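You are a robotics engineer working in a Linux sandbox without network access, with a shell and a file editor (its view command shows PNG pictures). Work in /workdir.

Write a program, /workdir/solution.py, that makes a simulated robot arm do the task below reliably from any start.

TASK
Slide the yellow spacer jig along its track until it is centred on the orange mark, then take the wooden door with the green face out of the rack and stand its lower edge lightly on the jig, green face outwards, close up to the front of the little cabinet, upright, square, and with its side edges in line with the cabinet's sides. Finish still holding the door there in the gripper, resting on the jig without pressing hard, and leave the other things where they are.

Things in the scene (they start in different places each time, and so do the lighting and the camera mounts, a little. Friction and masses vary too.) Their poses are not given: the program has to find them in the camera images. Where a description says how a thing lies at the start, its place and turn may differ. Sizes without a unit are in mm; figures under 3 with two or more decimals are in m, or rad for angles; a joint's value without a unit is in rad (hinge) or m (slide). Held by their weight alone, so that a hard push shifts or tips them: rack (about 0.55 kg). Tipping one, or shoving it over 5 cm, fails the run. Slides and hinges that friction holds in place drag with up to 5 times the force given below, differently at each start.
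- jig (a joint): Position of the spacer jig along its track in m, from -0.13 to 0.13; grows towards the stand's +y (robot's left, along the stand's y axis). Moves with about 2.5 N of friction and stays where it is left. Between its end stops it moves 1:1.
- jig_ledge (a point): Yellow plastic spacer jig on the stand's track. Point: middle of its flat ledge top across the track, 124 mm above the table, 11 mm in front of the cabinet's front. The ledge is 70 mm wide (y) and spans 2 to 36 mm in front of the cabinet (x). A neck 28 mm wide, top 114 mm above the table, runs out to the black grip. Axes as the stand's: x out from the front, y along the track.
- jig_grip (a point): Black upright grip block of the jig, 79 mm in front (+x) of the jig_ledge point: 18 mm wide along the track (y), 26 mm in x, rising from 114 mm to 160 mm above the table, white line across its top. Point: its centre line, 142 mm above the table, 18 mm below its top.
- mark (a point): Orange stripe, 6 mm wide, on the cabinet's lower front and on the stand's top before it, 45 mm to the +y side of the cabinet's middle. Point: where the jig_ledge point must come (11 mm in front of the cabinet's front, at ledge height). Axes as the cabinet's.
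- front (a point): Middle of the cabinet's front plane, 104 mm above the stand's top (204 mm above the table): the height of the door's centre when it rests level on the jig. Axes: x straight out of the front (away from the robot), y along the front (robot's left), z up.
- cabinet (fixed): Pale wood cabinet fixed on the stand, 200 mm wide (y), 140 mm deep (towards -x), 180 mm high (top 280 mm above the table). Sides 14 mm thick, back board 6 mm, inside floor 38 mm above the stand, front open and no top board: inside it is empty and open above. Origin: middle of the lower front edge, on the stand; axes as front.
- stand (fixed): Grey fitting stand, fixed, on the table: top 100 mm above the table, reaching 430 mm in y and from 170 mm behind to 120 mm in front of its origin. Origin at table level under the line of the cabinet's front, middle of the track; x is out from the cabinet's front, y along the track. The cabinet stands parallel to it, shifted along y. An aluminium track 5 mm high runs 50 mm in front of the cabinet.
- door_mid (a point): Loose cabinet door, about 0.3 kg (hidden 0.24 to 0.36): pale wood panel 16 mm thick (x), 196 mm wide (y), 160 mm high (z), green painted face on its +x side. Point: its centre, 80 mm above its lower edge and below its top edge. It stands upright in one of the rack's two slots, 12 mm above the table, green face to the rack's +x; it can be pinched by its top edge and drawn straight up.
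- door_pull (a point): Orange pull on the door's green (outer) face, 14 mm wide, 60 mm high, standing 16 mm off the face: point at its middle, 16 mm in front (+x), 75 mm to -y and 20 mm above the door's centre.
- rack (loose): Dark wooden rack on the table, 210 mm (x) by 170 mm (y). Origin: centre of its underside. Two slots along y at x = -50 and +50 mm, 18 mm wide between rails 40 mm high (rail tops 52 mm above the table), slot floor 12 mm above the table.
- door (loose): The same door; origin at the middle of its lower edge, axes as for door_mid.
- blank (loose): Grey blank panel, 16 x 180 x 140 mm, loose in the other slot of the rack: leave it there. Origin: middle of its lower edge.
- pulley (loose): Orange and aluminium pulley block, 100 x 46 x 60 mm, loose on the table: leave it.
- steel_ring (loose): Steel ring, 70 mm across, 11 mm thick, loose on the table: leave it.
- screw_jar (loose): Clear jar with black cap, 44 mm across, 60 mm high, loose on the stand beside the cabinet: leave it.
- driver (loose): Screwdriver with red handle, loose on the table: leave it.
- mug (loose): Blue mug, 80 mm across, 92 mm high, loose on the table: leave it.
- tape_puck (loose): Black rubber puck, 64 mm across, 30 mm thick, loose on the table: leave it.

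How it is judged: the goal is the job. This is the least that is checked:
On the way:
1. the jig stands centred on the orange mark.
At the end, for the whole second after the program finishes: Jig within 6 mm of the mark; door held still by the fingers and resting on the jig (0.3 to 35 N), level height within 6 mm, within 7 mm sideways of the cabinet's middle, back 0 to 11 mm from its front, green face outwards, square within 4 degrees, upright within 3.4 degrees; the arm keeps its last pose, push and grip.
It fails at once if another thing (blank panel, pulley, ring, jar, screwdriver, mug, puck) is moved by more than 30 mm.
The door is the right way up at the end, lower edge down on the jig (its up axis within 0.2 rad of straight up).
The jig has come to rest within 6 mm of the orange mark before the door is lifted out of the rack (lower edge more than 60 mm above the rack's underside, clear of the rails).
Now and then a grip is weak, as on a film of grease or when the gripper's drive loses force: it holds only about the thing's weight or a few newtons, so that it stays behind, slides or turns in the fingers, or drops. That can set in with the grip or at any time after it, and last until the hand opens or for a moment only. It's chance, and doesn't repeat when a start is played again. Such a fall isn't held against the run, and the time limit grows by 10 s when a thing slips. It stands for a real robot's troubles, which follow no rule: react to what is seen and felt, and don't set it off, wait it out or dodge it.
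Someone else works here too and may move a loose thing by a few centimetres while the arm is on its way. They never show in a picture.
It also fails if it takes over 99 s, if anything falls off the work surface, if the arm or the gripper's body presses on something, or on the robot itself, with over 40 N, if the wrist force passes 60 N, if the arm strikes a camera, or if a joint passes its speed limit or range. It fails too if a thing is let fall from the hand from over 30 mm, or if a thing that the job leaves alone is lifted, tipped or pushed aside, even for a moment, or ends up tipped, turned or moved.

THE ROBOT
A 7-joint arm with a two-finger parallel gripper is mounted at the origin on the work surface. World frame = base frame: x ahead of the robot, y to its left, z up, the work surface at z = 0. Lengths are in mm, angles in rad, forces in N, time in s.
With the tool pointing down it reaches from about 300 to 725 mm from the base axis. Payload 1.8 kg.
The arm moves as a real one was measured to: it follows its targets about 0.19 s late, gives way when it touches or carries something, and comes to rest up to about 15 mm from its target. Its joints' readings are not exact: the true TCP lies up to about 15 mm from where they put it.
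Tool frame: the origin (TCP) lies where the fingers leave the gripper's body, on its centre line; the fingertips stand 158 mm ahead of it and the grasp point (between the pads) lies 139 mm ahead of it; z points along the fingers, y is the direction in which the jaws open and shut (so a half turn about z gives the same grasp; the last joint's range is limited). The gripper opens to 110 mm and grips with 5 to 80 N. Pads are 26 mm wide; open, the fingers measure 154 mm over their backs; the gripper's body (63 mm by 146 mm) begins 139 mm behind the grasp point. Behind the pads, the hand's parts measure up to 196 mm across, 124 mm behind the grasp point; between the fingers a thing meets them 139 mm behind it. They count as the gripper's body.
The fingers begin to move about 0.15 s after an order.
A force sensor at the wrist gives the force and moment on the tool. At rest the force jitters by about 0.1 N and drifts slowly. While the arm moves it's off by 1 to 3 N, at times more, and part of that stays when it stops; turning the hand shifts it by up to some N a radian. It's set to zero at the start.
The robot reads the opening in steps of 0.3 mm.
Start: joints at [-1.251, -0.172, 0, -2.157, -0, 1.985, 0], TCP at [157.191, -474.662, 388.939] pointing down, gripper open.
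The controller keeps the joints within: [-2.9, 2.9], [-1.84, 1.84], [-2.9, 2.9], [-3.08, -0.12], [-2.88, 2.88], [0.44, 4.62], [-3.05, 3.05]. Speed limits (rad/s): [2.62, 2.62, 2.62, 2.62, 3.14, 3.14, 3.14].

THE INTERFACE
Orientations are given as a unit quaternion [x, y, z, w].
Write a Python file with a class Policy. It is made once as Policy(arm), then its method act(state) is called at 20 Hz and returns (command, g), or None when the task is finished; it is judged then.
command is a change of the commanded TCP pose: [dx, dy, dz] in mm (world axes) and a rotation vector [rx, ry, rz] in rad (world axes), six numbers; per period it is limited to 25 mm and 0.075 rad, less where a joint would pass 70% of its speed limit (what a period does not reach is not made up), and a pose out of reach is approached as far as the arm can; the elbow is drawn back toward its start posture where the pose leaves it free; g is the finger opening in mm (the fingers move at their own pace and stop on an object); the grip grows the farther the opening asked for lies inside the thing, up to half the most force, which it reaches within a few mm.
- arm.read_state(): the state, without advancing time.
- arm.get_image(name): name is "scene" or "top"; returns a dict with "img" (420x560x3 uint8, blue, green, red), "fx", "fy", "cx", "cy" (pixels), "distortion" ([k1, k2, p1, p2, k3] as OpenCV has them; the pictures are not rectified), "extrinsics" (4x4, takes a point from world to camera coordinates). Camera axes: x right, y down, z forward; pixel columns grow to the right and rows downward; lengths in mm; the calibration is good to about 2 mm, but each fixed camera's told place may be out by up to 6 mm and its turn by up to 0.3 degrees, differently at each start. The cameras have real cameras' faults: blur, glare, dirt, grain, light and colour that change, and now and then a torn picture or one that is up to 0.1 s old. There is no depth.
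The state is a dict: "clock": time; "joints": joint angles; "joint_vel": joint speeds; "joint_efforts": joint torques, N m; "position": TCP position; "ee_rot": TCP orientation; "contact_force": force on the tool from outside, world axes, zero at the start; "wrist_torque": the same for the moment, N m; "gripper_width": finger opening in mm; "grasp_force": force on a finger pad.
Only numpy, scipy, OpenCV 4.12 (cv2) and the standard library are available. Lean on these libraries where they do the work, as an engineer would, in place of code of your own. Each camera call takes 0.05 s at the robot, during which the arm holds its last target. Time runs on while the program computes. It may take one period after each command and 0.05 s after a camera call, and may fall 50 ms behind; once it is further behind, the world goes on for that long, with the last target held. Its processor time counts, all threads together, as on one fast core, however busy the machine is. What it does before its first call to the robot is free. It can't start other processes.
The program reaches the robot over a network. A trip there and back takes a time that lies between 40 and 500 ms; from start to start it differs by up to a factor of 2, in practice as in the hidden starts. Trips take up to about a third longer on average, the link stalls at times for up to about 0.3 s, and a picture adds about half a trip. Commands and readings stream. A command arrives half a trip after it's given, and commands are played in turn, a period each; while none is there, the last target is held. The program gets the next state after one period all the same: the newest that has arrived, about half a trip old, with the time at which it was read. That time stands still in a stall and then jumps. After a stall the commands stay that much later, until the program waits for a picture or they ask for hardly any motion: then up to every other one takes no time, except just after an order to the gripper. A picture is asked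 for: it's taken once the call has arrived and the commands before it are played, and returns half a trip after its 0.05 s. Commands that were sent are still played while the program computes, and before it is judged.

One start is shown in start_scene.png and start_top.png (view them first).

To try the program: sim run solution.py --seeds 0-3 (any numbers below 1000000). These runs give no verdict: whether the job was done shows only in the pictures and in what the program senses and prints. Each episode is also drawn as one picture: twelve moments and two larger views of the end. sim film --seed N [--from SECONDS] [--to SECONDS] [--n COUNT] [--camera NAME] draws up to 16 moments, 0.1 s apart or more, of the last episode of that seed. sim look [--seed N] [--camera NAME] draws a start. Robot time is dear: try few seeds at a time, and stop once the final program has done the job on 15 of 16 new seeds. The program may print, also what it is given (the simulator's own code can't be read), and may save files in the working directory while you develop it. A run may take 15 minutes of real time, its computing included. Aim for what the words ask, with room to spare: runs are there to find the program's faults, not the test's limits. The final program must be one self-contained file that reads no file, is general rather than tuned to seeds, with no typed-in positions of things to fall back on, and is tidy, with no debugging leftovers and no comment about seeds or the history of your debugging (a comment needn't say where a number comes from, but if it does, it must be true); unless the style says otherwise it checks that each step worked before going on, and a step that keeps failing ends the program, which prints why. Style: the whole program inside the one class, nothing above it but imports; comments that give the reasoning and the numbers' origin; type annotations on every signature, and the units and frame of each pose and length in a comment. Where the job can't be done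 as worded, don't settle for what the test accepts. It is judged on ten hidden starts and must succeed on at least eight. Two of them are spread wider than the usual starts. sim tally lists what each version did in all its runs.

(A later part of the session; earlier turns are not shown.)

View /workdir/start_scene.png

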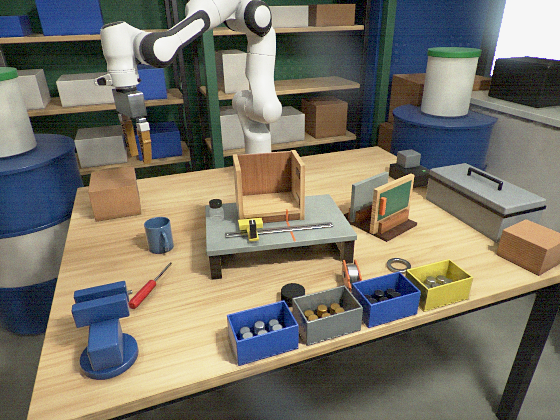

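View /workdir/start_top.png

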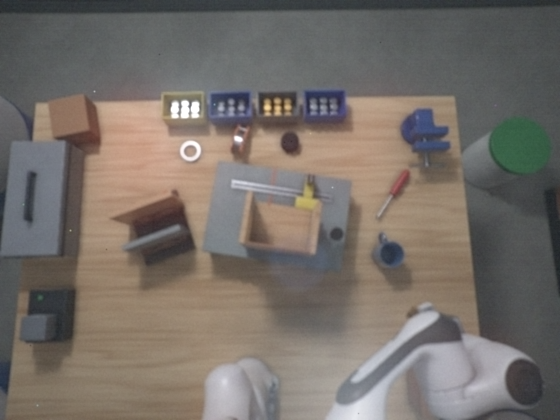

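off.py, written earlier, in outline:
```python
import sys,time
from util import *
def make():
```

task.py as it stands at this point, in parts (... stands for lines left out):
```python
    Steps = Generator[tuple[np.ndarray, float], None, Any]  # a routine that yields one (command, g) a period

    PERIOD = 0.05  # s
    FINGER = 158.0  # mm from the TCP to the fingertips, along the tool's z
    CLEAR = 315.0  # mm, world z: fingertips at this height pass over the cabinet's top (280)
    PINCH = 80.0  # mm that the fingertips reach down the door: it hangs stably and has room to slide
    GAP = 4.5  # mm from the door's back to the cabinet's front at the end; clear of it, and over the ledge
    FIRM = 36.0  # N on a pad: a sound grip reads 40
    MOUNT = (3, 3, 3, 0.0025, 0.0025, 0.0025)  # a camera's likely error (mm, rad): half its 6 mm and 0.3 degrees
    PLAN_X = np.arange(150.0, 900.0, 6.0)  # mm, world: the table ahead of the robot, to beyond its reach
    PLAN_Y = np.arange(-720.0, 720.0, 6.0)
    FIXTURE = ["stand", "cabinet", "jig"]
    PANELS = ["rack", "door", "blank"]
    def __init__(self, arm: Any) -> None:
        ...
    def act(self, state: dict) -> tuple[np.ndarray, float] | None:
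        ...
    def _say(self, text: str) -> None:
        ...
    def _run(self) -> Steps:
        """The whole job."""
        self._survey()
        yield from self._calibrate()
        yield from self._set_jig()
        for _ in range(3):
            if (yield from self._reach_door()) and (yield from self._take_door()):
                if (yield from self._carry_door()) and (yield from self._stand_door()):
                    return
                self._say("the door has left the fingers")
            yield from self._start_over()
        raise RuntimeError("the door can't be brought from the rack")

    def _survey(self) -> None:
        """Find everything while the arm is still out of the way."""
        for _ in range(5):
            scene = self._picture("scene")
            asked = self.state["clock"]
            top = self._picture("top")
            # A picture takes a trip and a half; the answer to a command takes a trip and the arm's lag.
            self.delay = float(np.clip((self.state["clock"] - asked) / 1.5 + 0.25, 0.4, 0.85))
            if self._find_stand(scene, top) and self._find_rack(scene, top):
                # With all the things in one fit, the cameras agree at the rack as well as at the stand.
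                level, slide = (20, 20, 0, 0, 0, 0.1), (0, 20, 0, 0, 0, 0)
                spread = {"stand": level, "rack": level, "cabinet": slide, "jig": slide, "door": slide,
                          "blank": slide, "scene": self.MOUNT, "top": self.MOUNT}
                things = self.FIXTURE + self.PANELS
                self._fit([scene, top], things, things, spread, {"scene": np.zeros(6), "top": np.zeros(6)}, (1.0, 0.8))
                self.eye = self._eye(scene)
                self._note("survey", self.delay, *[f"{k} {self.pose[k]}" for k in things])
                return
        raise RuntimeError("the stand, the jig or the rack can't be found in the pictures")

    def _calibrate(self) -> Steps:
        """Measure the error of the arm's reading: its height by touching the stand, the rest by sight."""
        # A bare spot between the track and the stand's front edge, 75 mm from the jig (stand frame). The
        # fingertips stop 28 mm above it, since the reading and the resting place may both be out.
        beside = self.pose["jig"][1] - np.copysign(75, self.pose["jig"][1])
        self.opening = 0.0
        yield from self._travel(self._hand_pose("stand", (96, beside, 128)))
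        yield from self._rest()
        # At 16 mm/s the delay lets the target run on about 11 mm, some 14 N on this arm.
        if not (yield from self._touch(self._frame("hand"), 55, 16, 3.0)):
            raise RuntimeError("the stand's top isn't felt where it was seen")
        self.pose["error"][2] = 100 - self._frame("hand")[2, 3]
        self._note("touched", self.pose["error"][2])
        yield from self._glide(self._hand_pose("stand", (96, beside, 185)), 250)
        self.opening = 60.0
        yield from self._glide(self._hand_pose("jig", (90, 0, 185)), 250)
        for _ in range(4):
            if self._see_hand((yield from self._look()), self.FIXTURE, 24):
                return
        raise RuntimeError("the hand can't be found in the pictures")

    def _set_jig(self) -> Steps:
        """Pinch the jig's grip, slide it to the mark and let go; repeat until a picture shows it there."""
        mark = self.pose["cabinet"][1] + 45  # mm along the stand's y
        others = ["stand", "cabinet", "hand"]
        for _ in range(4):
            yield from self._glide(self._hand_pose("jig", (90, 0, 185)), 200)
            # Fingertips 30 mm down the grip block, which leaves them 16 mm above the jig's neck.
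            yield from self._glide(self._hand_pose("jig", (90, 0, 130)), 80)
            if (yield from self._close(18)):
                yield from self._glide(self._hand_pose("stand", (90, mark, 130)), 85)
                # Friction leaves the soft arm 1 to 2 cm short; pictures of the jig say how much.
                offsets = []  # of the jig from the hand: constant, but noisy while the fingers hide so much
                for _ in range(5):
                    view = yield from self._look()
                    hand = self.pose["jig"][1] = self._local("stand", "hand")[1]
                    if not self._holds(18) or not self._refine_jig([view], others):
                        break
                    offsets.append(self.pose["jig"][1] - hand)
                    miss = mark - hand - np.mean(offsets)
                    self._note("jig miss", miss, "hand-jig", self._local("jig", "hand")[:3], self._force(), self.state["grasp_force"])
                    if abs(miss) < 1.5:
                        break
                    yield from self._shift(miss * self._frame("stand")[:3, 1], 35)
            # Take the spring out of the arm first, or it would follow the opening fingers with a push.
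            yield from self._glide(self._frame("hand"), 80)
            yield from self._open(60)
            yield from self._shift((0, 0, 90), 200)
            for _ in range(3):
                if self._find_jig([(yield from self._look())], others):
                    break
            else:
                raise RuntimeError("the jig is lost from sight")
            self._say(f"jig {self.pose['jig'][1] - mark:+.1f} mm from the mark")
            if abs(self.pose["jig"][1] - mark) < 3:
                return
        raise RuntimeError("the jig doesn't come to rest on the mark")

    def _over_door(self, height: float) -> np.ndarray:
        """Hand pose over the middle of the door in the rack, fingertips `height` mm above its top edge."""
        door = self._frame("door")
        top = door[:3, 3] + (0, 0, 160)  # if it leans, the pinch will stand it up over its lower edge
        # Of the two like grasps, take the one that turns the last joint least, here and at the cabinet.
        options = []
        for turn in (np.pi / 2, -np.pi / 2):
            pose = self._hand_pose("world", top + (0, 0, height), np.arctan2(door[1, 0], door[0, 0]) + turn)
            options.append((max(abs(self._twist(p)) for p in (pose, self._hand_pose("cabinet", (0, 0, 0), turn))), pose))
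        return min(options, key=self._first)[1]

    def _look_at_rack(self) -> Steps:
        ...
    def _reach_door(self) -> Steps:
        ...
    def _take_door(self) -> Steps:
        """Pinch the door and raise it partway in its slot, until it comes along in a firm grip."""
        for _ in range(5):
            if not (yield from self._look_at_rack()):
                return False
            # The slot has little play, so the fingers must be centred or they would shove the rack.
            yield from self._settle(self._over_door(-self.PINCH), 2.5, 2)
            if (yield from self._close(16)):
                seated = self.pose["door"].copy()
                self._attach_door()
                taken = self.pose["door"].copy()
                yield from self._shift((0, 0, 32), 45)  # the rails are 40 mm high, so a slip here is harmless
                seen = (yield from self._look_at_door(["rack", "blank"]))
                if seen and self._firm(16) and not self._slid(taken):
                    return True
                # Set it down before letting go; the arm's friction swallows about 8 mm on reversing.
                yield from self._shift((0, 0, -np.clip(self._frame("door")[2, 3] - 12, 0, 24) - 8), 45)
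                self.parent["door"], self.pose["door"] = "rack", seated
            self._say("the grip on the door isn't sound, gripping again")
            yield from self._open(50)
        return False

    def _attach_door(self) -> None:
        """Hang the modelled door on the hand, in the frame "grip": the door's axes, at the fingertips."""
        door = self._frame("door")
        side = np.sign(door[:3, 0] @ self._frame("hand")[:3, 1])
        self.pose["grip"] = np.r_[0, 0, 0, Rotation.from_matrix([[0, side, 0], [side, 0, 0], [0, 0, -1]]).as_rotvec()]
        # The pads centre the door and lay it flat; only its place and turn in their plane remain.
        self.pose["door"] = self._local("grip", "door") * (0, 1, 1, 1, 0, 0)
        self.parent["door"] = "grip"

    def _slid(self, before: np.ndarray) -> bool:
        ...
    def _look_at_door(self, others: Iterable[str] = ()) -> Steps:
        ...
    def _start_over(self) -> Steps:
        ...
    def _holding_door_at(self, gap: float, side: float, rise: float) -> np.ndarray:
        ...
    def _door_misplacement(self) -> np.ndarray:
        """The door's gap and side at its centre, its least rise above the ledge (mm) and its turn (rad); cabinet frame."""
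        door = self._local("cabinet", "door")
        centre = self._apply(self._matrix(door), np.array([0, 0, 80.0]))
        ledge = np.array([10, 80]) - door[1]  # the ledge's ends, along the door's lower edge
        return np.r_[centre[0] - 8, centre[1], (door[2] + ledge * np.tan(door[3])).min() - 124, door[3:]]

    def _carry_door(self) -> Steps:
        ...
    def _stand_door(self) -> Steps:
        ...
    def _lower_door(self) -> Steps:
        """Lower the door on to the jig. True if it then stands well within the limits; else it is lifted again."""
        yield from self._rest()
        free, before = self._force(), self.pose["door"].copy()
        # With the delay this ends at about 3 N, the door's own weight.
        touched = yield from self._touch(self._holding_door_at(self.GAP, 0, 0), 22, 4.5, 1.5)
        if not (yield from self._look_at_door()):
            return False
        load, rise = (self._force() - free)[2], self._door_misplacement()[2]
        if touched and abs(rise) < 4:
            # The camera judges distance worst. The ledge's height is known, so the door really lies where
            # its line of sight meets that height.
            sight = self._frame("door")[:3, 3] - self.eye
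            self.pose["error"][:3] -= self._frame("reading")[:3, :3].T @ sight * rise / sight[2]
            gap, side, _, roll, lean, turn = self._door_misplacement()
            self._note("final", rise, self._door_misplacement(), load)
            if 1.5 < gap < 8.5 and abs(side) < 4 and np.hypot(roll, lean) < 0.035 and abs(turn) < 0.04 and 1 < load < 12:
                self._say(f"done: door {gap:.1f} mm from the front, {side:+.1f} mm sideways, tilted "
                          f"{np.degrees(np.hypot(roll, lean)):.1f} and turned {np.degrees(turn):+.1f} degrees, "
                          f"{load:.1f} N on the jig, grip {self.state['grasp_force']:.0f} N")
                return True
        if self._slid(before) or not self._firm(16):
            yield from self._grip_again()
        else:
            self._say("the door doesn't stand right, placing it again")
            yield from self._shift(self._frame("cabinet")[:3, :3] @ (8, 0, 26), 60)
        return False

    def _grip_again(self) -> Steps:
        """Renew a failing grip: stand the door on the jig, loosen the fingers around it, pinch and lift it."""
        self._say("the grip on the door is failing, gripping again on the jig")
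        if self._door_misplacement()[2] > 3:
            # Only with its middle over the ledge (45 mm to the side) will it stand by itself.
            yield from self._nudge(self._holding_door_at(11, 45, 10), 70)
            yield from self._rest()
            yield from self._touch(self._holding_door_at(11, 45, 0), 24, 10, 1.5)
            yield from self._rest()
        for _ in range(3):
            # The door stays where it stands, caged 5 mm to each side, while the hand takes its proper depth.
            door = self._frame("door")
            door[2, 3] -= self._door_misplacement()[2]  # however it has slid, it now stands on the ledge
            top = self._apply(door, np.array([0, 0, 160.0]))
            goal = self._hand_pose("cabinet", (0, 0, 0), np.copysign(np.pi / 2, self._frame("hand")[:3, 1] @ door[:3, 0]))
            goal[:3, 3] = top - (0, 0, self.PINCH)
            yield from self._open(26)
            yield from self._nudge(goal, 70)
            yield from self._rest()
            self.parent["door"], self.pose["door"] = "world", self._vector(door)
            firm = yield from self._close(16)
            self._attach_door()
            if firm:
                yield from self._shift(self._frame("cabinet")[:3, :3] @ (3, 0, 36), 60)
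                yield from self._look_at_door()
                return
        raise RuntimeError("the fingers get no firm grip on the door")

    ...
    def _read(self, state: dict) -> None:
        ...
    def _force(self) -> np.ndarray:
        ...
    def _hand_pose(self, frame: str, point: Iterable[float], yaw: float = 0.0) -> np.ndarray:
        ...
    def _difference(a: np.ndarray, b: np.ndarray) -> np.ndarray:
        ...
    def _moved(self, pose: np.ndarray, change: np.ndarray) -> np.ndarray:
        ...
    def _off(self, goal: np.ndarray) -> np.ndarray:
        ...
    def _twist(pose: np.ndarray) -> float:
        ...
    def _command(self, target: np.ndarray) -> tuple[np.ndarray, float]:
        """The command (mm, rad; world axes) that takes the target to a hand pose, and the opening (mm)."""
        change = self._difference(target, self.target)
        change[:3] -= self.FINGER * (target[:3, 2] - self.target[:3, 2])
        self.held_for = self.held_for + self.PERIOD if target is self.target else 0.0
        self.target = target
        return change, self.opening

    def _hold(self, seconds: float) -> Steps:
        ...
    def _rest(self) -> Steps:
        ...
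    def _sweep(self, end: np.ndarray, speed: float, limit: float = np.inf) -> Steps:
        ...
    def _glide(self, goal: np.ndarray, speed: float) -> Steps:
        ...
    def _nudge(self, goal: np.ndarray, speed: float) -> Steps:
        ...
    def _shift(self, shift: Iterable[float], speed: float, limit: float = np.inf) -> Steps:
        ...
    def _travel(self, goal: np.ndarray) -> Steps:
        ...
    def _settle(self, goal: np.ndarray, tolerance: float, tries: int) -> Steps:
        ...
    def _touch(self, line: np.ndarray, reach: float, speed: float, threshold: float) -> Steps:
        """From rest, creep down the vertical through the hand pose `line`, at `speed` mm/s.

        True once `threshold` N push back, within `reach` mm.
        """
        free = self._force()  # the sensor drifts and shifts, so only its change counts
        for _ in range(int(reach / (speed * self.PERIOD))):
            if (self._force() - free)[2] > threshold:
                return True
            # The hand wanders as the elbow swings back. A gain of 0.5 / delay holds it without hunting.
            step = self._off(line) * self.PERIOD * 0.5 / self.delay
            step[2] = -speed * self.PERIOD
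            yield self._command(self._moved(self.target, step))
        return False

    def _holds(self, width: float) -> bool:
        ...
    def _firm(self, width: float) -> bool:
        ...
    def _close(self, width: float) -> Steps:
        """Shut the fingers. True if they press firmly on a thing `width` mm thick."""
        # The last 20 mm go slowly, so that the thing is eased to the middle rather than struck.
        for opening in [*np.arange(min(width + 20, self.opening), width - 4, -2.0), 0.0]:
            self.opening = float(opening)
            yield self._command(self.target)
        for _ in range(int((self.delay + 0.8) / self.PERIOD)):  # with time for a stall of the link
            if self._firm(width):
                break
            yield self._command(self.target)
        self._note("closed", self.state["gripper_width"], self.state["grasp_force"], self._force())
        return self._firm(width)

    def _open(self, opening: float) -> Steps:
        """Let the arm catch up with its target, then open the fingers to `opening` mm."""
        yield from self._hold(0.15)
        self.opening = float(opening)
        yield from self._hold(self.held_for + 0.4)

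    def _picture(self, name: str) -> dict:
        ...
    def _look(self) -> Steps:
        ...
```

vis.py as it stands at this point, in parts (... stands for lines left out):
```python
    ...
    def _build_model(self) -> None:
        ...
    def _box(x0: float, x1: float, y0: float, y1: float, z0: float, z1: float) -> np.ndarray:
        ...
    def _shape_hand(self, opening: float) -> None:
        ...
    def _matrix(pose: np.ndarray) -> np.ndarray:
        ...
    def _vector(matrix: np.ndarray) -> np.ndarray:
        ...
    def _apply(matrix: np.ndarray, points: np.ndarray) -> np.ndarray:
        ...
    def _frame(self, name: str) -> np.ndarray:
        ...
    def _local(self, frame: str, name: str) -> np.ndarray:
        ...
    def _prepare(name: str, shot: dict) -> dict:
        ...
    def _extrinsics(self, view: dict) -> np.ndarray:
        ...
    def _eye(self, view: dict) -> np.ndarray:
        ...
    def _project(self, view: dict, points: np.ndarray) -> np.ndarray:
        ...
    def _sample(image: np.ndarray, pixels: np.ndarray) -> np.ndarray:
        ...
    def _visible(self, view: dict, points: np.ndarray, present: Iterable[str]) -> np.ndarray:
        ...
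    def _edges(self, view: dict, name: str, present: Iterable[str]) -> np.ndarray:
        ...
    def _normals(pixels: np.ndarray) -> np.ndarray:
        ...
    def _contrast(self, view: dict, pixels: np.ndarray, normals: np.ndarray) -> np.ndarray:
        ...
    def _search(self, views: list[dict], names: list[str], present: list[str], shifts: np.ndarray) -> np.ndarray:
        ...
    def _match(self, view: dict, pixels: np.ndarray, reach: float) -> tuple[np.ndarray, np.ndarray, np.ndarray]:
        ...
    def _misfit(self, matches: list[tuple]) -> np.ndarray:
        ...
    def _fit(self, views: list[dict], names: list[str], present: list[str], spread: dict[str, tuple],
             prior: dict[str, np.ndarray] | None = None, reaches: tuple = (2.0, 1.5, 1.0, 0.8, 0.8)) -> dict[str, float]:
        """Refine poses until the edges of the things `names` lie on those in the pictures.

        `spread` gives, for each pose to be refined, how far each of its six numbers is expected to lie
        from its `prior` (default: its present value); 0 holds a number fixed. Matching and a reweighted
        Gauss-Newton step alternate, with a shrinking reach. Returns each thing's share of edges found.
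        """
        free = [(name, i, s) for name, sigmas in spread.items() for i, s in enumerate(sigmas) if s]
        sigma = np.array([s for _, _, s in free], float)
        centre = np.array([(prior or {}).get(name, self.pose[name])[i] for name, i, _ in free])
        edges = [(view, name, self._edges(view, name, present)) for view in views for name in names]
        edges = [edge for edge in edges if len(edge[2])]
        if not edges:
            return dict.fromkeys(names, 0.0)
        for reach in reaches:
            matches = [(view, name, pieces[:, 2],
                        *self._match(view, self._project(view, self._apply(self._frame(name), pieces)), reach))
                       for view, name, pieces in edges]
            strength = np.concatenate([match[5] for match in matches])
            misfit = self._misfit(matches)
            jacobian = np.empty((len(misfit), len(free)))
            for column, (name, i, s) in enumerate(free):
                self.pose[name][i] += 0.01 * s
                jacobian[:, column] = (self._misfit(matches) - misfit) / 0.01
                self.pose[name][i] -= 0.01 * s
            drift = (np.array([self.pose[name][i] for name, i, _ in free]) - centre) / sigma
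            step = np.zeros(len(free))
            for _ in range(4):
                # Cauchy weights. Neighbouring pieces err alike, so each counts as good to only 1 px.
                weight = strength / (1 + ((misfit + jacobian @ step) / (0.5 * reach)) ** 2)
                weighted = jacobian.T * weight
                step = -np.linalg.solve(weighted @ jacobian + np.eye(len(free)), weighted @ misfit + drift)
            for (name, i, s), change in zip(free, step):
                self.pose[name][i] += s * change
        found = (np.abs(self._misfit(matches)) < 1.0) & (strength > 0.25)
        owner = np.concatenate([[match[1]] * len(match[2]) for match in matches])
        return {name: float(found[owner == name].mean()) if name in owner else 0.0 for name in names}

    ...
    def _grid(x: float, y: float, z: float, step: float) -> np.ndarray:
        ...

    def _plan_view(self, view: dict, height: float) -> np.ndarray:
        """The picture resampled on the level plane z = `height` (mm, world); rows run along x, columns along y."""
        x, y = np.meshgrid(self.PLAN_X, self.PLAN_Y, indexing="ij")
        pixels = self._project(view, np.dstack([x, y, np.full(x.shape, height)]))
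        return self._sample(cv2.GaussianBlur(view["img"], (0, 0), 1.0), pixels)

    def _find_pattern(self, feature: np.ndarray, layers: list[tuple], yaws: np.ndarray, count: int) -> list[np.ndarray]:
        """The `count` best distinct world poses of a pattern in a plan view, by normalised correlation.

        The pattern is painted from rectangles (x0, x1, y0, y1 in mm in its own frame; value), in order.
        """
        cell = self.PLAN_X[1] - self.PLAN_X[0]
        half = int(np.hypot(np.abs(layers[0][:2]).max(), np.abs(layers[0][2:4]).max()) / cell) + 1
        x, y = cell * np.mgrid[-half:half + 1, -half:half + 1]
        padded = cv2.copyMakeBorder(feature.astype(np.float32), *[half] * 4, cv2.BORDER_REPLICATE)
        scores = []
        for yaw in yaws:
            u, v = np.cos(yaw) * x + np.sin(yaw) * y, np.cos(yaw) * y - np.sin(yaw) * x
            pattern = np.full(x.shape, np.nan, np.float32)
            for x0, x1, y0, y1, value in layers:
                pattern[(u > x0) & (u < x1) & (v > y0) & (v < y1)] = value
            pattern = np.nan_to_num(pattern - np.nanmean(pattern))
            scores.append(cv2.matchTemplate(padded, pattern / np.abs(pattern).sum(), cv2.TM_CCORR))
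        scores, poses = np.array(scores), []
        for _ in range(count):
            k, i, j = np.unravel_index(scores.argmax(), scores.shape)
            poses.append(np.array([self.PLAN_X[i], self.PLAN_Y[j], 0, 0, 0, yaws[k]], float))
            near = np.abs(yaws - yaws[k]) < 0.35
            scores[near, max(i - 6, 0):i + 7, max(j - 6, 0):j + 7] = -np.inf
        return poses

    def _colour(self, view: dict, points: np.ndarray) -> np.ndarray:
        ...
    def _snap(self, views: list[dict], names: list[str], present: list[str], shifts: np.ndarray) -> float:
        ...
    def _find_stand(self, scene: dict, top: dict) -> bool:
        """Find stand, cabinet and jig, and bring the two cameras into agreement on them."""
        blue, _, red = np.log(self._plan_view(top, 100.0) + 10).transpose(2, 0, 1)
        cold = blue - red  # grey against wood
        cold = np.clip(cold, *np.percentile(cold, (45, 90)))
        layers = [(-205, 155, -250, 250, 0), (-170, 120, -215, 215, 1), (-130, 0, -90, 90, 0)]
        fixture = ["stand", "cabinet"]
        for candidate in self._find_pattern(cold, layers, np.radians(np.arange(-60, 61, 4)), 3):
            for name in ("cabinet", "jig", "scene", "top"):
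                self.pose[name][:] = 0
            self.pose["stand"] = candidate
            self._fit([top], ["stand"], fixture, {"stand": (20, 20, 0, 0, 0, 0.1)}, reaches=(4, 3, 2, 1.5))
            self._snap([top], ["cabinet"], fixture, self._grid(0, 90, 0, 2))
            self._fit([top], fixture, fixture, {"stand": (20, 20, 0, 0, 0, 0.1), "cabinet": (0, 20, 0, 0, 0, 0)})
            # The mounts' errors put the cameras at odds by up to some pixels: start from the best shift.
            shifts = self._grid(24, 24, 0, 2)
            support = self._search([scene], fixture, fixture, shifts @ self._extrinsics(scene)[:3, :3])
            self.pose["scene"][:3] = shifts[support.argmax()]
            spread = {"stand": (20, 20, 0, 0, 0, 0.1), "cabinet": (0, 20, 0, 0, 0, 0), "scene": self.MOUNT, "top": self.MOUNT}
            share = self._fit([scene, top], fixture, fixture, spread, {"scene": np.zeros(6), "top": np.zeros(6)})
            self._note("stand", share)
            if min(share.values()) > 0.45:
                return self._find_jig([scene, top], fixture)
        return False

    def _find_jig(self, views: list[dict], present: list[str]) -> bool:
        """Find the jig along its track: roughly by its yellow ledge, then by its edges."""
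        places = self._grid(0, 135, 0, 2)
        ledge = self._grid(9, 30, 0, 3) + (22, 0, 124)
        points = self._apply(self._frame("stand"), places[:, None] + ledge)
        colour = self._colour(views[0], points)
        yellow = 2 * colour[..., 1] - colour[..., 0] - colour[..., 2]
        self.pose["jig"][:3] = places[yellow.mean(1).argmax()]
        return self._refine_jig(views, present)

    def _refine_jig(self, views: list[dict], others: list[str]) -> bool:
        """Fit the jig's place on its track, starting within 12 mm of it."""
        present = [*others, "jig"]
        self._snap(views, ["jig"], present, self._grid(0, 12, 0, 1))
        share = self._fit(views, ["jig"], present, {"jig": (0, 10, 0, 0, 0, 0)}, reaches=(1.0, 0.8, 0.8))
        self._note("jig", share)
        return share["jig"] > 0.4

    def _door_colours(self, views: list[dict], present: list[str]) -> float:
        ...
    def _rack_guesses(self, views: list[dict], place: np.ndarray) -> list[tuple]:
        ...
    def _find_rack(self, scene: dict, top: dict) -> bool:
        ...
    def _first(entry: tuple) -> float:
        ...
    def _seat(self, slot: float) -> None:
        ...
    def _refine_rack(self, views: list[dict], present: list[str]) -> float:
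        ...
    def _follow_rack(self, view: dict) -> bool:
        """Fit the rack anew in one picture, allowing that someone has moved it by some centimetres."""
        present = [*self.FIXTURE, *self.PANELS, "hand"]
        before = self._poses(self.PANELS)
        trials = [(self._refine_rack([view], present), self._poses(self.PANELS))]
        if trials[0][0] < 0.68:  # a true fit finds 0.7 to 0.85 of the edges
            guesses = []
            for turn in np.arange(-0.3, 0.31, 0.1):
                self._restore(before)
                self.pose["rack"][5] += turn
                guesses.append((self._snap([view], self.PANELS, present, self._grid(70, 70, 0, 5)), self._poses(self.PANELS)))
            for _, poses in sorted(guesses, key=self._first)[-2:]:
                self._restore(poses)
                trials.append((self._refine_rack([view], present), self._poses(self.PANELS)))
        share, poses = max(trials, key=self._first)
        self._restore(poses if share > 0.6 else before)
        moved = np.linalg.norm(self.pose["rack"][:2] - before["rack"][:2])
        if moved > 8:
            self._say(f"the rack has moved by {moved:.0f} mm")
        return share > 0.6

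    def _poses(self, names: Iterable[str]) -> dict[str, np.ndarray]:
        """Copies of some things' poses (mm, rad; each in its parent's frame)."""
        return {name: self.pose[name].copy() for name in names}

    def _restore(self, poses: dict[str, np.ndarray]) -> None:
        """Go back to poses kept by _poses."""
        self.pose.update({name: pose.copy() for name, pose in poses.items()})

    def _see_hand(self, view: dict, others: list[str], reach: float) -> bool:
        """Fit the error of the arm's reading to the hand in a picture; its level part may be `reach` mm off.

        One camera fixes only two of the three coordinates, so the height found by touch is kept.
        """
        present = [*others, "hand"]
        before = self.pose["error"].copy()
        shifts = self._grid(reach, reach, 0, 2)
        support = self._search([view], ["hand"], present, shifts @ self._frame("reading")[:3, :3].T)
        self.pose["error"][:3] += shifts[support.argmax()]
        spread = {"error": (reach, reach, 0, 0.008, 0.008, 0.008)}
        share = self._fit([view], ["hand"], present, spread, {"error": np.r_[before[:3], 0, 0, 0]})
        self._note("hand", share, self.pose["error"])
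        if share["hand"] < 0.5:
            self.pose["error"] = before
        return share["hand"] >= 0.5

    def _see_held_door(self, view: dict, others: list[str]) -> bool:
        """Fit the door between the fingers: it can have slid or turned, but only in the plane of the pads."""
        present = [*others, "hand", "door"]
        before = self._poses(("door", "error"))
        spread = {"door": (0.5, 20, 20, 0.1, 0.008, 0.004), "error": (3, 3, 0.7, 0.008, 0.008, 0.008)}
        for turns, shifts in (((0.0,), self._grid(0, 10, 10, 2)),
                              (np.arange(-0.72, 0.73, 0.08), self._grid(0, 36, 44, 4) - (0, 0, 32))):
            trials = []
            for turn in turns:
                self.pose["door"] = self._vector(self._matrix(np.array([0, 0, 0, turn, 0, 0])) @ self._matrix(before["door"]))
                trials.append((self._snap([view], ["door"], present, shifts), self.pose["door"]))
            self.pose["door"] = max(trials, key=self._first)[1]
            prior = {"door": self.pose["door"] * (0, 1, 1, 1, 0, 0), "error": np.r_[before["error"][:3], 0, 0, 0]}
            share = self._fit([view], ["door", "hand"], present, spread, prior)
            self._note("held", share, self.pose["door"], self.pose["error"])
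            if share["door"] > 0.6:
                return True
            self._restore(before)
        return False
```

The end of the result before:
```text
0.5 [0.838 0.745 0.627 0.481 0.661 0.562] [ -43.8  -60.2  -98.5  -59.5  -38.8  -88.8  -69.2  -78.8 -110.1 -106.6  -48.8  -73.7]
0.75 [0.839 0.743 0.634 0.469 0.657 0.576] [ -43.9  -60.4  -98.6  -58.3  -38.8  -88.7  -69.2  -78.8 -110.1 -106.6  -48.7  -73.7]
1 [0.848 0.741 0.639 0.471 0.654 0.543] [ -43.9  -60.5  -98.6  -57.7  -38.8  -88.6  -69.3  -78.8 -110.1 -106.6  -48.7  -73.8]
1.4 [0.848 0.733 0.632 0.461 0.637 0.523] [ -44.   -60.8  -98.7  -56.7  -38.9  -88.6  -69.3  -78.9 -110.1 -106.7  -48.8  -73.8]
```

```bash
cd /workdir; ./goi.sh 12-15; for s in 12 13 14 15; do echo == $s; grep -v -E "rack try|jig \{|colours|stand |moving" data/run$s.txt | awk '/INJECT/{f=1} f' | cut -c1-150; done
python3 - <<'E'
from off import *
P=make(); d=load(3); sc,tp=[P._prepare(n,d[n][0]) for n in ('scene','top')]; P._find_stand(sc,tp)
cv2.imwrite('pics/z.png',np.hstack([overlay(P,v,['jig'],k=12,size=(70,60),present=P.FIXTURE) for v in (sc,tp)]))
for v in (sc,tp): print(P._search([v],['jig'],P.FIXTURE,P._grid(0,10,0,1)@P._frame('stand')[:3,:3].T).round(2))
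E
```

View /workdir/pics/z.png

```text
seed 12: ran (59.77 s, 1.04 s of it while the program computed)
  peaks (forces smoothed over 0.04 s; joint_speed as a share of its limit): {'wrist_N': 11.32, 'joint_speed': 0.28}
  printed:
    21.3 s: jig -0.8 mm from the mark
    40.7 s: the grip on the door is failing, gripping again on the jig
    58.2 s: done: door 6.7 mm from the front, -3.2 mm sideways, tilted 0.2 and turned -0.0 degrees, 2.8 N on the jig, grip 40 N
    saved 89106
seed 13: ran (57.01 s, 2.29 s of it while the program computed)
  peaks (forces smoothed over 0.04 s; joint_speed as a share of its limit): {'wrist_N': 6.72, 'joint_speed': 0.38}
  printed:
    20.0 s: jig +0.3 mm from the mark
    43.3 s: the grip on the door is failing, gripping again on the jig
    55.5 s: done: door 4.4 mm from the front, -2.0 mm sideways, tilted 0.2 and turned +0.0 degrees, 2.8 N on the jig, grip 40 N
    saved 87408
seed 14: ran (55.76 s, 1.07 s of it while the program computed)
  peaks (forces smoothed over 0.04 s; joint_speed as a share of its limit): {'wrist_N': 7.88, 'joint_speed': 0.32}
  printed:
    19.7 s: jig -23.3 mm from the mark
    27.9 s: jig +1.7 mm from the mark
    54.2 s: done: door 2.9 mm from the front, -2.2 mm sideways, tilted 0.2 and turned +0.1 degrees, 2.9 N on the jig, grip 40 N
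    saved 81452
seed 15: ran (52.38 s, 1.42 s of it while the program computed)
  peaks (forces smoothed over 0.04 s; joint_speed as a share of its limit): {'wrist_N': 7.9, 'joint_speed': 0.26}
  printed:
    19.5 s: jig -0.3 mm from the mark
    32.0 s: the grip on the door isn't sound, gripping again
    50.9 s: done: door 4.1 mm from the front, -2.4 mm sideways, tilted 0.2 and turned +0.1 degrees, 2.7 N on the jig, grip 40 N
    saved 95702
seed 12 drawn, picture: /workdir/pics/film_27_12.png
seed 13 drawn, picture: /workdir/pics/film_27_13.png
seed 14 drawn, picture: /workdir/pics/film_27_14.png
seed 15 drawn, picture: /workdir/pics/film_27_15.png
4 run

== 12
34.6 INJECT 15.2
40.7 held {'door': 0.84, 'hand': 0.82} [ -0.027   3.487 -79.209  -0.006   0.001   0.   ] [-7.848 11.932 -3.362  0.004 -0.     0.003]
40.7 door in cabinet frame [24.719  1.599 43.614  0.021  0.023 -0.016] 11.31
47.6 closed 14.14 39.99 [0.561 0.074 0.815]
49.4 held {'door': 0.81, 'hand': 0.86} [  0.023  -1.525 -78.504  -0.004   0.002  -0.   ] [-7.604 11.448 -3.4    0.005  0.001  0.   ]
49.4 door in cabinet frame [17.303 44.79  25.107  0.001 -0.014 -0.004] 39.99
50.0 held {'door': 0.8, 'hand': 0.87} [  0.023  -1.527 -78.404  -0.004   0.002  -0.   ] [-7.395 11.276 -3.403  0.005  0.     0.   ]
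50.0 door in cabinet frame [17.533 44.67  25.219  0.    -0.014 -0.004] 39.99
50.0   settle [-14.508 -43.011  -9.219   0.002   0.014   0.004]
51.8 held {'door': 0.8, 'hand': 0.82} [ -0.047   2.555 -79.095   0.006   0.      0.   ] [-9.668 11.204 -3.348  0.002  0.001  0.003]
51.8 door in cabinet frame [12.691  3.31  17.808  0.001  0.003 -0.024] 39.99
51.8   settle [ -8.041  -2.158 -11.801  -0.001  -0.003   0.024]
53.1   settle [ 5.256 -1.309 -1.51  -0.003 -0.017  0.001]
54.1   settle [ 1.463 -0.054  0.653 -0.    -0.004 -0.001]
58.2 held {'door': 0.94, 'hand': 0.87} [ -0.027   1.623 -78.942   0.008   0.001  -0.   ] [-10.644  10.971  -3.435   0.003   0.002   0.002]
58.2 door in cabinet frame [ 3.218 -2.333 -1.667 -0.    -0.003 -0.001] 39.99
58.2 final -1.67 [ 6.724 -3.156 -0.    -0.    -0.003 -0.001] 2.77
== 13
41.6 INJECT 17.5
43.3 held {'door': 0.43, 'hand': 0.73} [  0.007  -0.811 -88.689   0.024   0.      0.   ] [-7.302  9.707 -4.128  0.004  0.001  0.002]
43.3 held {'door': 0.87, 'hand': 0.74} [ -0.041  -4.063 -92.484   0.202   0.002   0.   ] [-8.879  9.825 -4.163  0.005  0.004  0.002]
43.3 door in cabinet frame [  5.356 -24.557   0.27    0.204  -0.007   0.011] 0.0
43.3 final 0.27 [  4.877 -24.442  -0.024   0.204  -0.007   0.011] 3.29
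46.2 closed 14.14 40.03 [ 2.482 -1.073 -0.212]
47.9 held {'door': 0.89, 'hand': 0.83} [ -0.03   32.085 -80.923   0.212   0.002   0.   ] [-11.185   9.039  -4.271   0.002   0.002  -0.001]
47.9 door in cabinet frame [  6.561 -24.949  22.786   0.205  -0.017  -0.013] 39.98
48.3 held {'door': 0.89, 'hand': 0.85} [ -0.025  31.808 -81.468   0.209   0.002   0.   ] [-12.006   8.948  -4.236   0.002   0.003   0.   ]
48.3 door in cabinet frame [  5.725 -24.939  22.253   0.202  -0.017  -0.012] 39.98
48.3   settle [ 6.335 25.447  2.242 -0.2    0.035  0.012]
49.7 held {'door': 0.88, 'hand': 0.73} [ -0.001  29.888 -81.518   0.207   0.002   0.   ] [-11.015  10.99   -4.381   0.001   0.003   0.004]
49.7 door in cabinet frame [11.828  1.007 19.262  0.005  0.007  0.024] 39.98
49.7   settle [ -7.224  -0.334 -13.16   -0.005  -0.006  -0.024]
50.8   settle [ 3.451  0.373  2.335 -0.004 -0.026  0.   ]
51.9   settle [ 0.309  0.643 -0.783 -0.    -0.001  0.001]
55.5 held {'door': 0.92, 'hand': 0.81} [ -0.047  29.704 -81.436   0.202   0.001   0.   ] [-11.809   9.214  -4.524   0.004   0.004   0.004]
55.5 door in cabinet frame [ 2.844 -1.618 -0.893 -0.003 -0.002  0.001] 39.98
55.5 final -0.89 [ 4.444 -2.01  -0.001 -0.003 -0.002  0.001] 2.85
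== 14
14.3 INJECT 50
22.1 closed 16.05 39.98 [ 0.755 -0.114 -1.801]
23.7 jig miss 9.11 hand-jig [ 88.382  -0.569 128.194] [-0.78  -2.57   0.879] 40.04
25.1 jig miss 1.01 hand-jig [ 88.397   0.317 128.172] [-0.663 -2.767  0.72 ] 40.04
32.8 rack {'rack': 0.84, 'door': 0.9, 'blank': 0.94} [508.463 230.563   0.      0.      0.     -0.493] [-49.942  10.452  12.      0.      0.005   0.  
32.8 hand {'hand': 0.82} [-6.883 12.265 -3.559 -0.002 -0.001  0.004]
36.3 rack {'rack': 0.92, 'door': 0.86, 'blank': 0.92} [508.955 230.545   0.      0.      0.     -0.495] [-49.953   9.921  12.      0.      0.004   0. 
36.3 hand {'hand': 0.89} [-8.064 13.267 -3.559 -0.002  0.001  0.001]
36.3   settle [ 2.255  0.843 -3.234  0.002  0.003 -0.003]
37.5   settle [ 1.284  1.941 -2.031  0.002  0.004 -0.001]
38.9 closed 14.14 39.98 [-0.018  0.162  0.417]
40.9 held {'door': 0.9, 'hand': 0.77} [  0.01    1.002 -85.507  -0.015   0.001  -0.   ] [-8.558 12.979 -3.489 -0.001  0.002  0.   ]
40.9 door in cabinet frame [ 70.552 481.052 -92.831  -0.018  -0.003  -0.623] 40.01
46.9 held {'door': 0.92, 'hand': 0.71} [ -0.032   5.915 -82.729   0.021   0.003   0.   ] [-7.247  8.982 -3.866  0.006  0.008  0.001]
46.9 door in cabinet frame [18.303  0.406 42.251  0.043  0.028 -0.011] 39.98
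46.9   settle [ -8.716  -1.458 -25.704  -0.039  -0.034   0.011]
48.6 held {'door': 0.9, 'hand': 0.66} [ -0.028   6.968 -83.659   0.022   0.003  -0.   ] [-7.34   7.717 -4.085  0.003  0.008 -0.002]
48.6 door in cabinet frame [18.515  1.075 15.078  0.024 -0.    -0.01 ] 39.98
48.6   settle [-13.214  -2.764  -8.762  -0.024  -0.003   0.01 ]
50.1   settle [-0.131 -0.906  0.296 -0.003  0.    -0.   ]
54.2 held {'door': 0.87, 'hand': 0.69} [ -0.015   7.924 -83.238   0.035   0.002  -0.   ] [-8.767  6.949 -4.045  0.003  0.004 -0.002]
54.2 door in cabinet frame [ 1.307 -1.626 -0.865  0.001 -0.003  0.002] 39.98
54.2 final -0.86 [ 2.857 -2.175  0.     0.001 -0.003  0.002] 2.86
== 15
29.8 INJECT 17.5
31.5 held {'door': 0.55, 'hand': 0.72} [  0.014  -5.569 -82.484  -0.003   0.     -0.   ] [-5.534  9.802 -3.633  0.     0.002 -0.001]
31.5 held {'door': 0.75, 'hand': 0.74} [   0.003   -7.099 -105.041   -0.018    0.001   -0.   ] [-5.748 10.031 -3.638  0.001  0.003 -0.   ]
31.5 door in cabinet frame [  39.986  519.655 -111.165   -0.003   -0.013   -0.037] 0.14
33.1 rack {'rack': 0.76, 'door': 0.78, 'blank': 0.96} [631.485 330.239   0.      0.      0.     -0.2  ] [-49.971   3.357  12.      0.      0.003  -0.0
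33.1 hand {'hand': 0.79} [-5.782 11.065 -3.638  0.001  0.002  0.001]
33.1   settle [ -7.326  -1.206 -23.778  -0.01    0.017  -0.001]
34.4   settle [ 4.802  2.641  1.367  0.009 -0.017 -0.005]
35.8 closed 14.14 39.99 [-0.492 -1.129  0.121]
37.5 held {'door': 0.79, 'hand': 0.71} [  0.     -2.747 -80.368  -0.007   0.001  -0.   ] [-5.792 10.606 -3.714  0.001  0.002 -0.001]
37.5 door in cabinet frame [ 35.881 523.25  -92.773   0.004  -0.01   -0.035] 39.99
44.0 held {'door': 0.91, 'hand': 0.84} [ -0.04    2.739 -79.242   0.012   0.002  -0.   ] [-7.557  6.659 -3.58   0.006  0.004  0.001]
44.0 door in cabinet frame [22.733  3.277 45.146  0.032  0.025 -0.016] 39.99
44.0   settle [-13.548  -1.102 -28.891  -0.036  -0.02    0.016]
46.2 held {'door': 0.82, 'hand': 0.72} [ -0.      1.077 -79.787   0.004   0.002  -0.   ] [-8.588  6.169 -3.424  0.005  0.002  0.   ]
46.2 door in cabinet frame [11.082 -0.141 12.669 -0.003  0.003 -0.002] 39.99
46.2   settle [-5.975  1.134 -6.915  0.003 -0.003  0.002]
47.4   settle [ 0.294  1.357  0.035  0.005 -0.002 -0.001]
50.9 held {'door': 0.95, 'hand': 0.75} [ -0.02    2.523 -80.068   0.01    0.002  -0.   ] [-9.468  5.557 -3.411  0.003  0.003  0.   ]
50.9 door in cabinet frame [ 3.065 -2.25  -0.484 -0.003 -0.002  0.001] 39.99
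50.9 final -0.48 [ 4.073 -2.365 -0.    -0.003 -0.002  0.001] 2.75
stand {'stand': 0.8300395256916996, 'cabinet': 0.7940199335548173}
jig {'jig': 0.4939759036144578}
[0.49 0.47 0.47 0.46 0.44 0.45 0.46 0.47 0.48 0.49 0.5  0.54 0.56 0.58 0.6  0.64 0.67 0.69 0.7  0.69 0.66]
[0.33 0.33 0.33 0.33 0.34 0.35 0.36 0.38 0.39 0.4  0.41 0.42 0.44 0.45 0.47 0.49 0.5  0.51 0.51 0.51 0.5 ]
```

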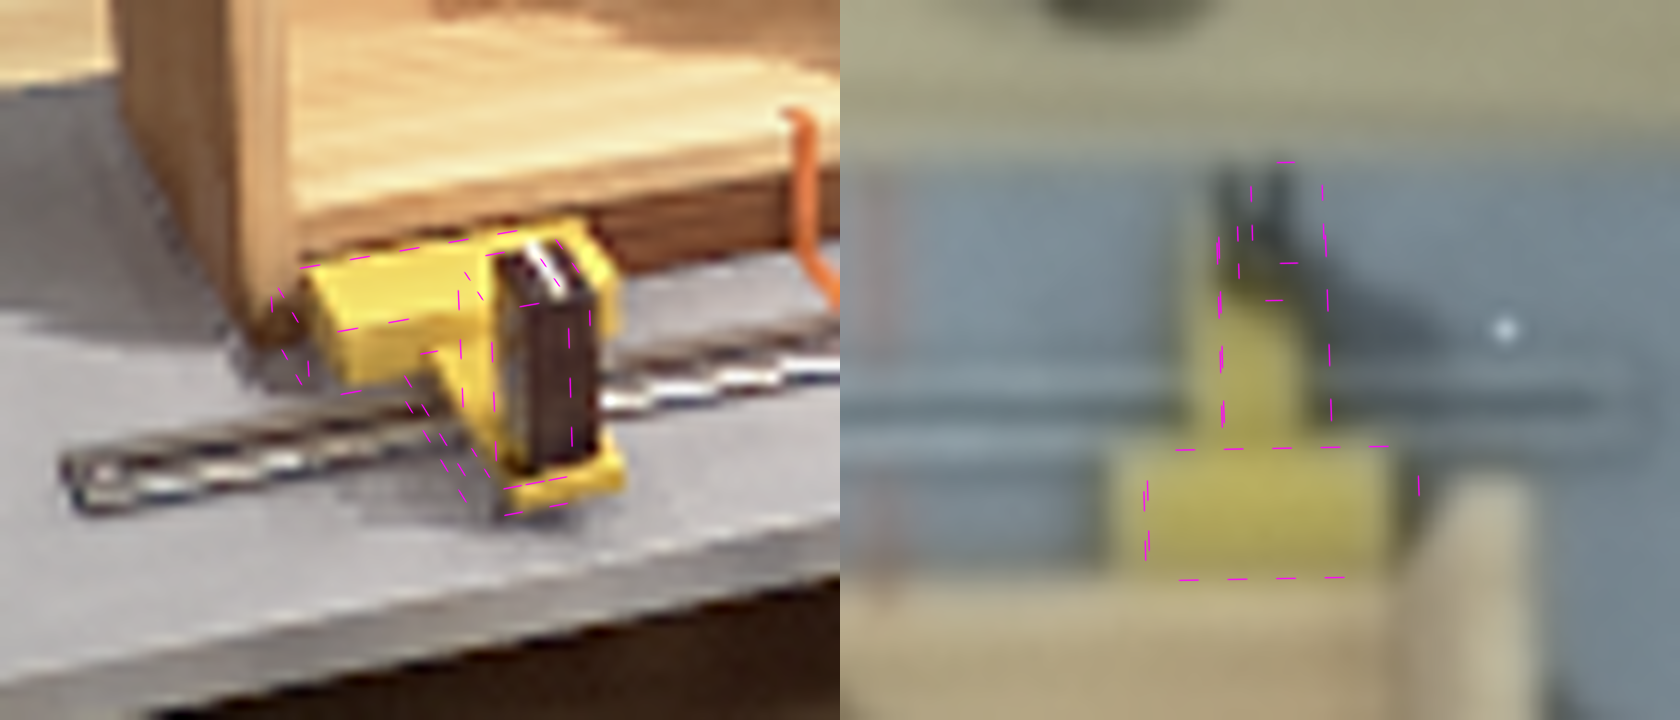

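```bash
cd /workdir; python3 - <<'E'
import numpy as np
q2,q4=-0.172,-2.157
def d(a): return np.array([np.sin(a),np.cos(a)])
w=np.array([0,333.])+316*d(q2)+82.5*d(q2+np.pi/2)-82.5*d(q2-q4+np.pi/2)+384*d(q2-q4); print('wrist',w,'tcp',np.hypot(157.191,474.662),388.939)
def rep(s,a,b):
    assert a in s,a
    return s.replace(a,b)
s=open('task.py').read()
s=rep(s,'''        if not (yield from self._touch(self._frame("hand"), 55, 16, 3.0)):
            raise RuntimeError("the stand's top isn't felt where it was seen")
''','''        free = self._force()
        for _ in range(3):
            touched = yield from self._touch(self._frame("hand"), 55, 16, 3.0)
            yield from self._rest()
            if not touched or (self._force() - free)[2] > 4:  # a jolt of the sensor wouldn't last
                break
        if abs(100 - self._frame("hand")[2, 3]) > 20 or not touched:
            raise RuntimeError("the stand's top isn't felt where it was seen")
''')
s=rep(s,'''        change = self._difference(target, self.target)
        change[:3] -= self.FINGER * (target[:3, 2] - self.target[:3, 2])
        self.held_for = self.held_for + self.PERIOD if target is self.target else 0.0
''','''        self.held_for = self.held_for + self.PERIOD if target is self.target else 0.0
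        # Stay in reach, or the controller would cut the command short and the target be lost track of. The
        # reach given, 725 mm, is taken to hold up to fingertips 260 mm high and to shrink by half of any more.
        radius, most = np.linalg.norm(target[:2, 3]), 725 + 0.5 * (260 - target[2, 3])
        if radius > most:
            target = self._moved(target, np.r_[target[:2, 3] * (most / radius - 1), 0, 0, 0, 0])
        change = self._difference(target, self.target)
        change[:3] -= self.FINGER * (target[:3, 2] - self.target[:3, 2])
''')
s=rep(s,'''        self.held_for = self.held_for + self.PERIOD if target is self.target else 0.0
''','''        self.held_for = self.held_for + self.PERIOD if target is self.target else 0.0
''')
s=rep(s,"GAP = 4.5","GAP = 4.0")
s=rep(s,'''            if 1.5 < gap < 8.5 and abs(side) < 4 and np.hypot(roll, lean) < 0.035 and abs(turn) < 0.04 and 1 < load < 12:
''','''            # These limits are about six tenths of the task's, which leaves room for errors of measurement.
            placed = 1.5 < gap < 8 and abs(side) < 4 and np.hypot(roll, lean) < 0.035 and abs(turn) < 0.04
            if placed and 1 < load < 12 and self._firm(16):
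''')
s=rep(s,'''        for _ in range(3):
            # The door stays where it stands, caged 5 mm to each side, while the hand takes its proper depth.
''','''        for opening in (28, 36, 44):
            # The door stays where it stands, caged by the fingers, while the hand takes its proper depth.
''')
s=rep(s,"self._open(26)","self._open(opening)")
s=rep(s,'''            options.append((max(abs(self._twist(p)) for p in (pose, self._hand_pose("cabinet", (0, 0, 0), turn))), pose))
''','''            end = self._hand_pose("cabinet", (0, 0, 0), turn)
            options.append((max(abs(self._twist(pose)), abs(self._twist(end))), pose))
''')
s=rep(s,'''        """The door's gap and side at its centre, its least rise above the ledge (mm) and its turn (rad); cabinet frame."""''','''        """The door's gap and side at its centre, least rise above the ledge (mm), turn (rad); cabinet frame."""''')
s=rep(s,'''            goal = self._hand_pose("cabinet", (0, 0, 0), np.copysign(np.pi / 2, self._frame("hand")[:3, 1] @ door[:3, 0]))
''','''            yaw = np.copysign(np.pi / 2, self._frame("hand")[:3, 1] @ door[:3, 0])
            goal = self._hand_pose("cabinet", (0, 0, 0), yaw)
''')
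s=rep(s,'''        self.pose["grip"] = np.r_[0, 0, 0, Rotation.from_matrix([[0, side, 0], [side, 0, 0], [0, 0, -1]]).as_rotvec()]
''','''        axes = Rotation.from_matrix([[0, side, 0], [side, 0, 0], [0, 0, -1]])
        self.pose["grip"] = np.r_[0, 0, 0, axes.as_rotvec()]
''')
s=rep(s,"self._refine_jig([view], others)","self._refine_jig([view], others, 10)")
s=rep(s,"seen = (yield from self._look_at_door([\"rack\", \"blank\"]))","seen = yield from self._look_at_door([\"rack\", \"blank\"])")
s=rep(s,'''                self._fit([scene, top], things, things, spread, {"scene": np.zeros(6), "top": np.zeros(6)}, (1.0, 0.8))''','''                told = {"scene": np.zeros(6), "top": np.zeros(6)}
                self._fit([scene, top], things, things, spread, told, (1.0, 0.8))''')
s=rep(s,'''                self.opening = float(opening)''' if False else '''        """Set''' if False else "CLEAR = 315.0","CLEAR = 315.0")
open('task.py','w').write(s)
s=open('vis.py').read()
s=rep(s,"return self._refine_jig(views, present)","return self._refine_jig(views, present, 45)  # the grip hides part of the yellow and skews this guess")
s=rep(s,'''others: list[str]) -> bool:
        """Fit the jig's place on its track, starting within 12 mm of it."""''','''others: list[str], reach: float) -> bool:
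        """Fit the jig's place on its track, starting within `reach` mm of it."""''')
s=rep(s,"self._grid(0, 12, 0, 1))","self._grid(0, reach, 0, 1))")
s=rep(s,'share["jig"] > 0.4','share["jig"] > 0.55')
s=rep(s,"min(share.values()) > 0.45","min(share.values()) > 0.55")
s=rep(s,'''             prior: dict[str, np.ndarray] | None = None, reaches: tuple = (2.0, 1.5, 1.0, 0.8, 0.8)) -> dict[str, float]:''','''             prior: dict[str, np.ndarray] | None = None,
             reaches: tuple = (2.0, 1.5, 1.0, 0.8, 0.8)) -> dict[str, float]:''')
s=rep(s,'''    def _find_pattern(self, feature: np.ndarray, layers: list[tuple], yaws: np.ndarray, count: int) -> list[np.ndarray]:
        """The `count` best distinct world poses of a pattern in a plan view, by normalised correlation.
''','''    def _find_pattern(self, feature: np.ndarray, layers: list[tuple], yaws: np.ndarray, count: int) -> list:
        """The `count` best distinct poses (mm, rad; world) of a pattern in a plan view, by correlation.
''')
s=rep(s,'''                guesses.append((self._snap([view], self.PANELS, present, self._grid(70, 70, 0, 5)), self._poses(self.PANELS)))
''','''                support = self._snap([view], self.PANELS, present, self._grid(70, 70, 0, 5))
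                guesses.append((support, self._poses(self.PANELS)))
''')
s=rep(s,'''                self.pose["door"] = self._vector(self._matrix(np.array([0, 0, 0, turn, 0, 0])) @ self._matrix(before["door"]))
''','''                swing = self._matrix(np.array([0, 0, 0, turn, 0, 0]))
                self.pose["door"] = self._vector(swing @ self._matrix(before["door"]))
''')
s=rep(s,'''        for turns, shifts in (((0.0,)''','''        # First near where it was; failing that, at any turn (rad) and as far down (mm) as the pads still hold it.
        for turns, shifts in (((0.0,)''')
s=rep(s,'''        layers = [(-205''','''        # The grey top in a rim of wooden table, with the wooden cabinet on it (mm, stand frame).
        layers = [(-205''')
open('vis.py','w').write(s)
E
cat > build.sh <<'E'
cat head.py task.py vis.py | grep -v 'self\._note(' | sed -e :a -e '/^\n*$/{$d;N;ba' -e '}' > solution.py; python3 -m py_compile solution.py; awk 'length>120{print FILENAME": "FNR}' solution.py
E
bash build.sh; python3 off.py "range(12)" 2 | grep -E "^(jig|==|   jig)" | sed 's/\(\.[0-9][0-9]\)[0-9]*/\1/g' | paste - - -; grep -h "jig {" data/run*.txt | awk '{print $4}' | sort | head -8; python3 - <<'E'
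import numpy as np
for z in (92,130,200,260,315): print(z, 88+np.sqrt(719**2-(z+158+190-333)**2), 725+.5*(260-z))
E
```

```text
wrist [411.92914628 579.43588714] tcp 500.0130245553609 388.939
solution.py: 864
jig {'jig': 0.74}	== 0 True True 0.27 0.48 	   jig [  0.    -45.14   0.      0.      0.      0.   ] 
jig {'jig': 0.81}	== 1 True True 0.18 0.47 	   jig [  0.    -65.96   0.      0.      0.      0.   ] 
jig {'jig': 0.91}	== 2 True True 0.17 0.48 	   jig [  0.    -83.36   0.      0.      0.      0.   ] 
jig {'jig': 0.81}	== 3 True True 0.18 0.48 	   jig [  0.    -55.70   0.      0.      0.      0.   ] 
jig {'jig': 0.84}	== 4 True True 0.18 0.49 	   jig [  0.    -47.67   0.      0.      0.      0.   ] 
jig {'jig': 0.88}	== 5 True True 0.19 0.48 	   jig [  0.    -96.37   0.      0.      0.      0.   ] 
jig {'jig': 0.87}	== 6 True True 0.18 0.49 	   jig [  0.    -59.67   0.      0.      0.      0.   ] 
jig {'jig': 0.89}	== 7 True True 0.18 0.5 	   jig [  0.    -52.99   0.      0.      0.      0.   ] 
jig {'jig': 0.83}	== 8 True True 0.18 0.5 	   jig [  0.    -94.60   0.      0.      0.      0.   ] 
jig {'jig': 0.85}	== 9 True True 0.18 0.48 	   jig [  0.    -88.22   0.      0.      0.      0.   ] 
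jig {'jig': 0.92}	== 10 True True 0.18 0.49 	   jig [  0.    -74.23   0.      0.      0.      0.   ] 
jig {'jig': 0.86}	== 11 True True 0.18 1.22 	   jig [  0.    -43.15   0.      0.      0.      0.   ] 
0.47}
0.64}
0.65}
0.66}
0.71}
0.71}
0.73}
0.76}
92 798.9936708579057 809.0
130 792.227236053818 790.0
200 774.1020332282947 755.0
260 752.3312426794332 725.0
315 726.7965247244227 697.5
```

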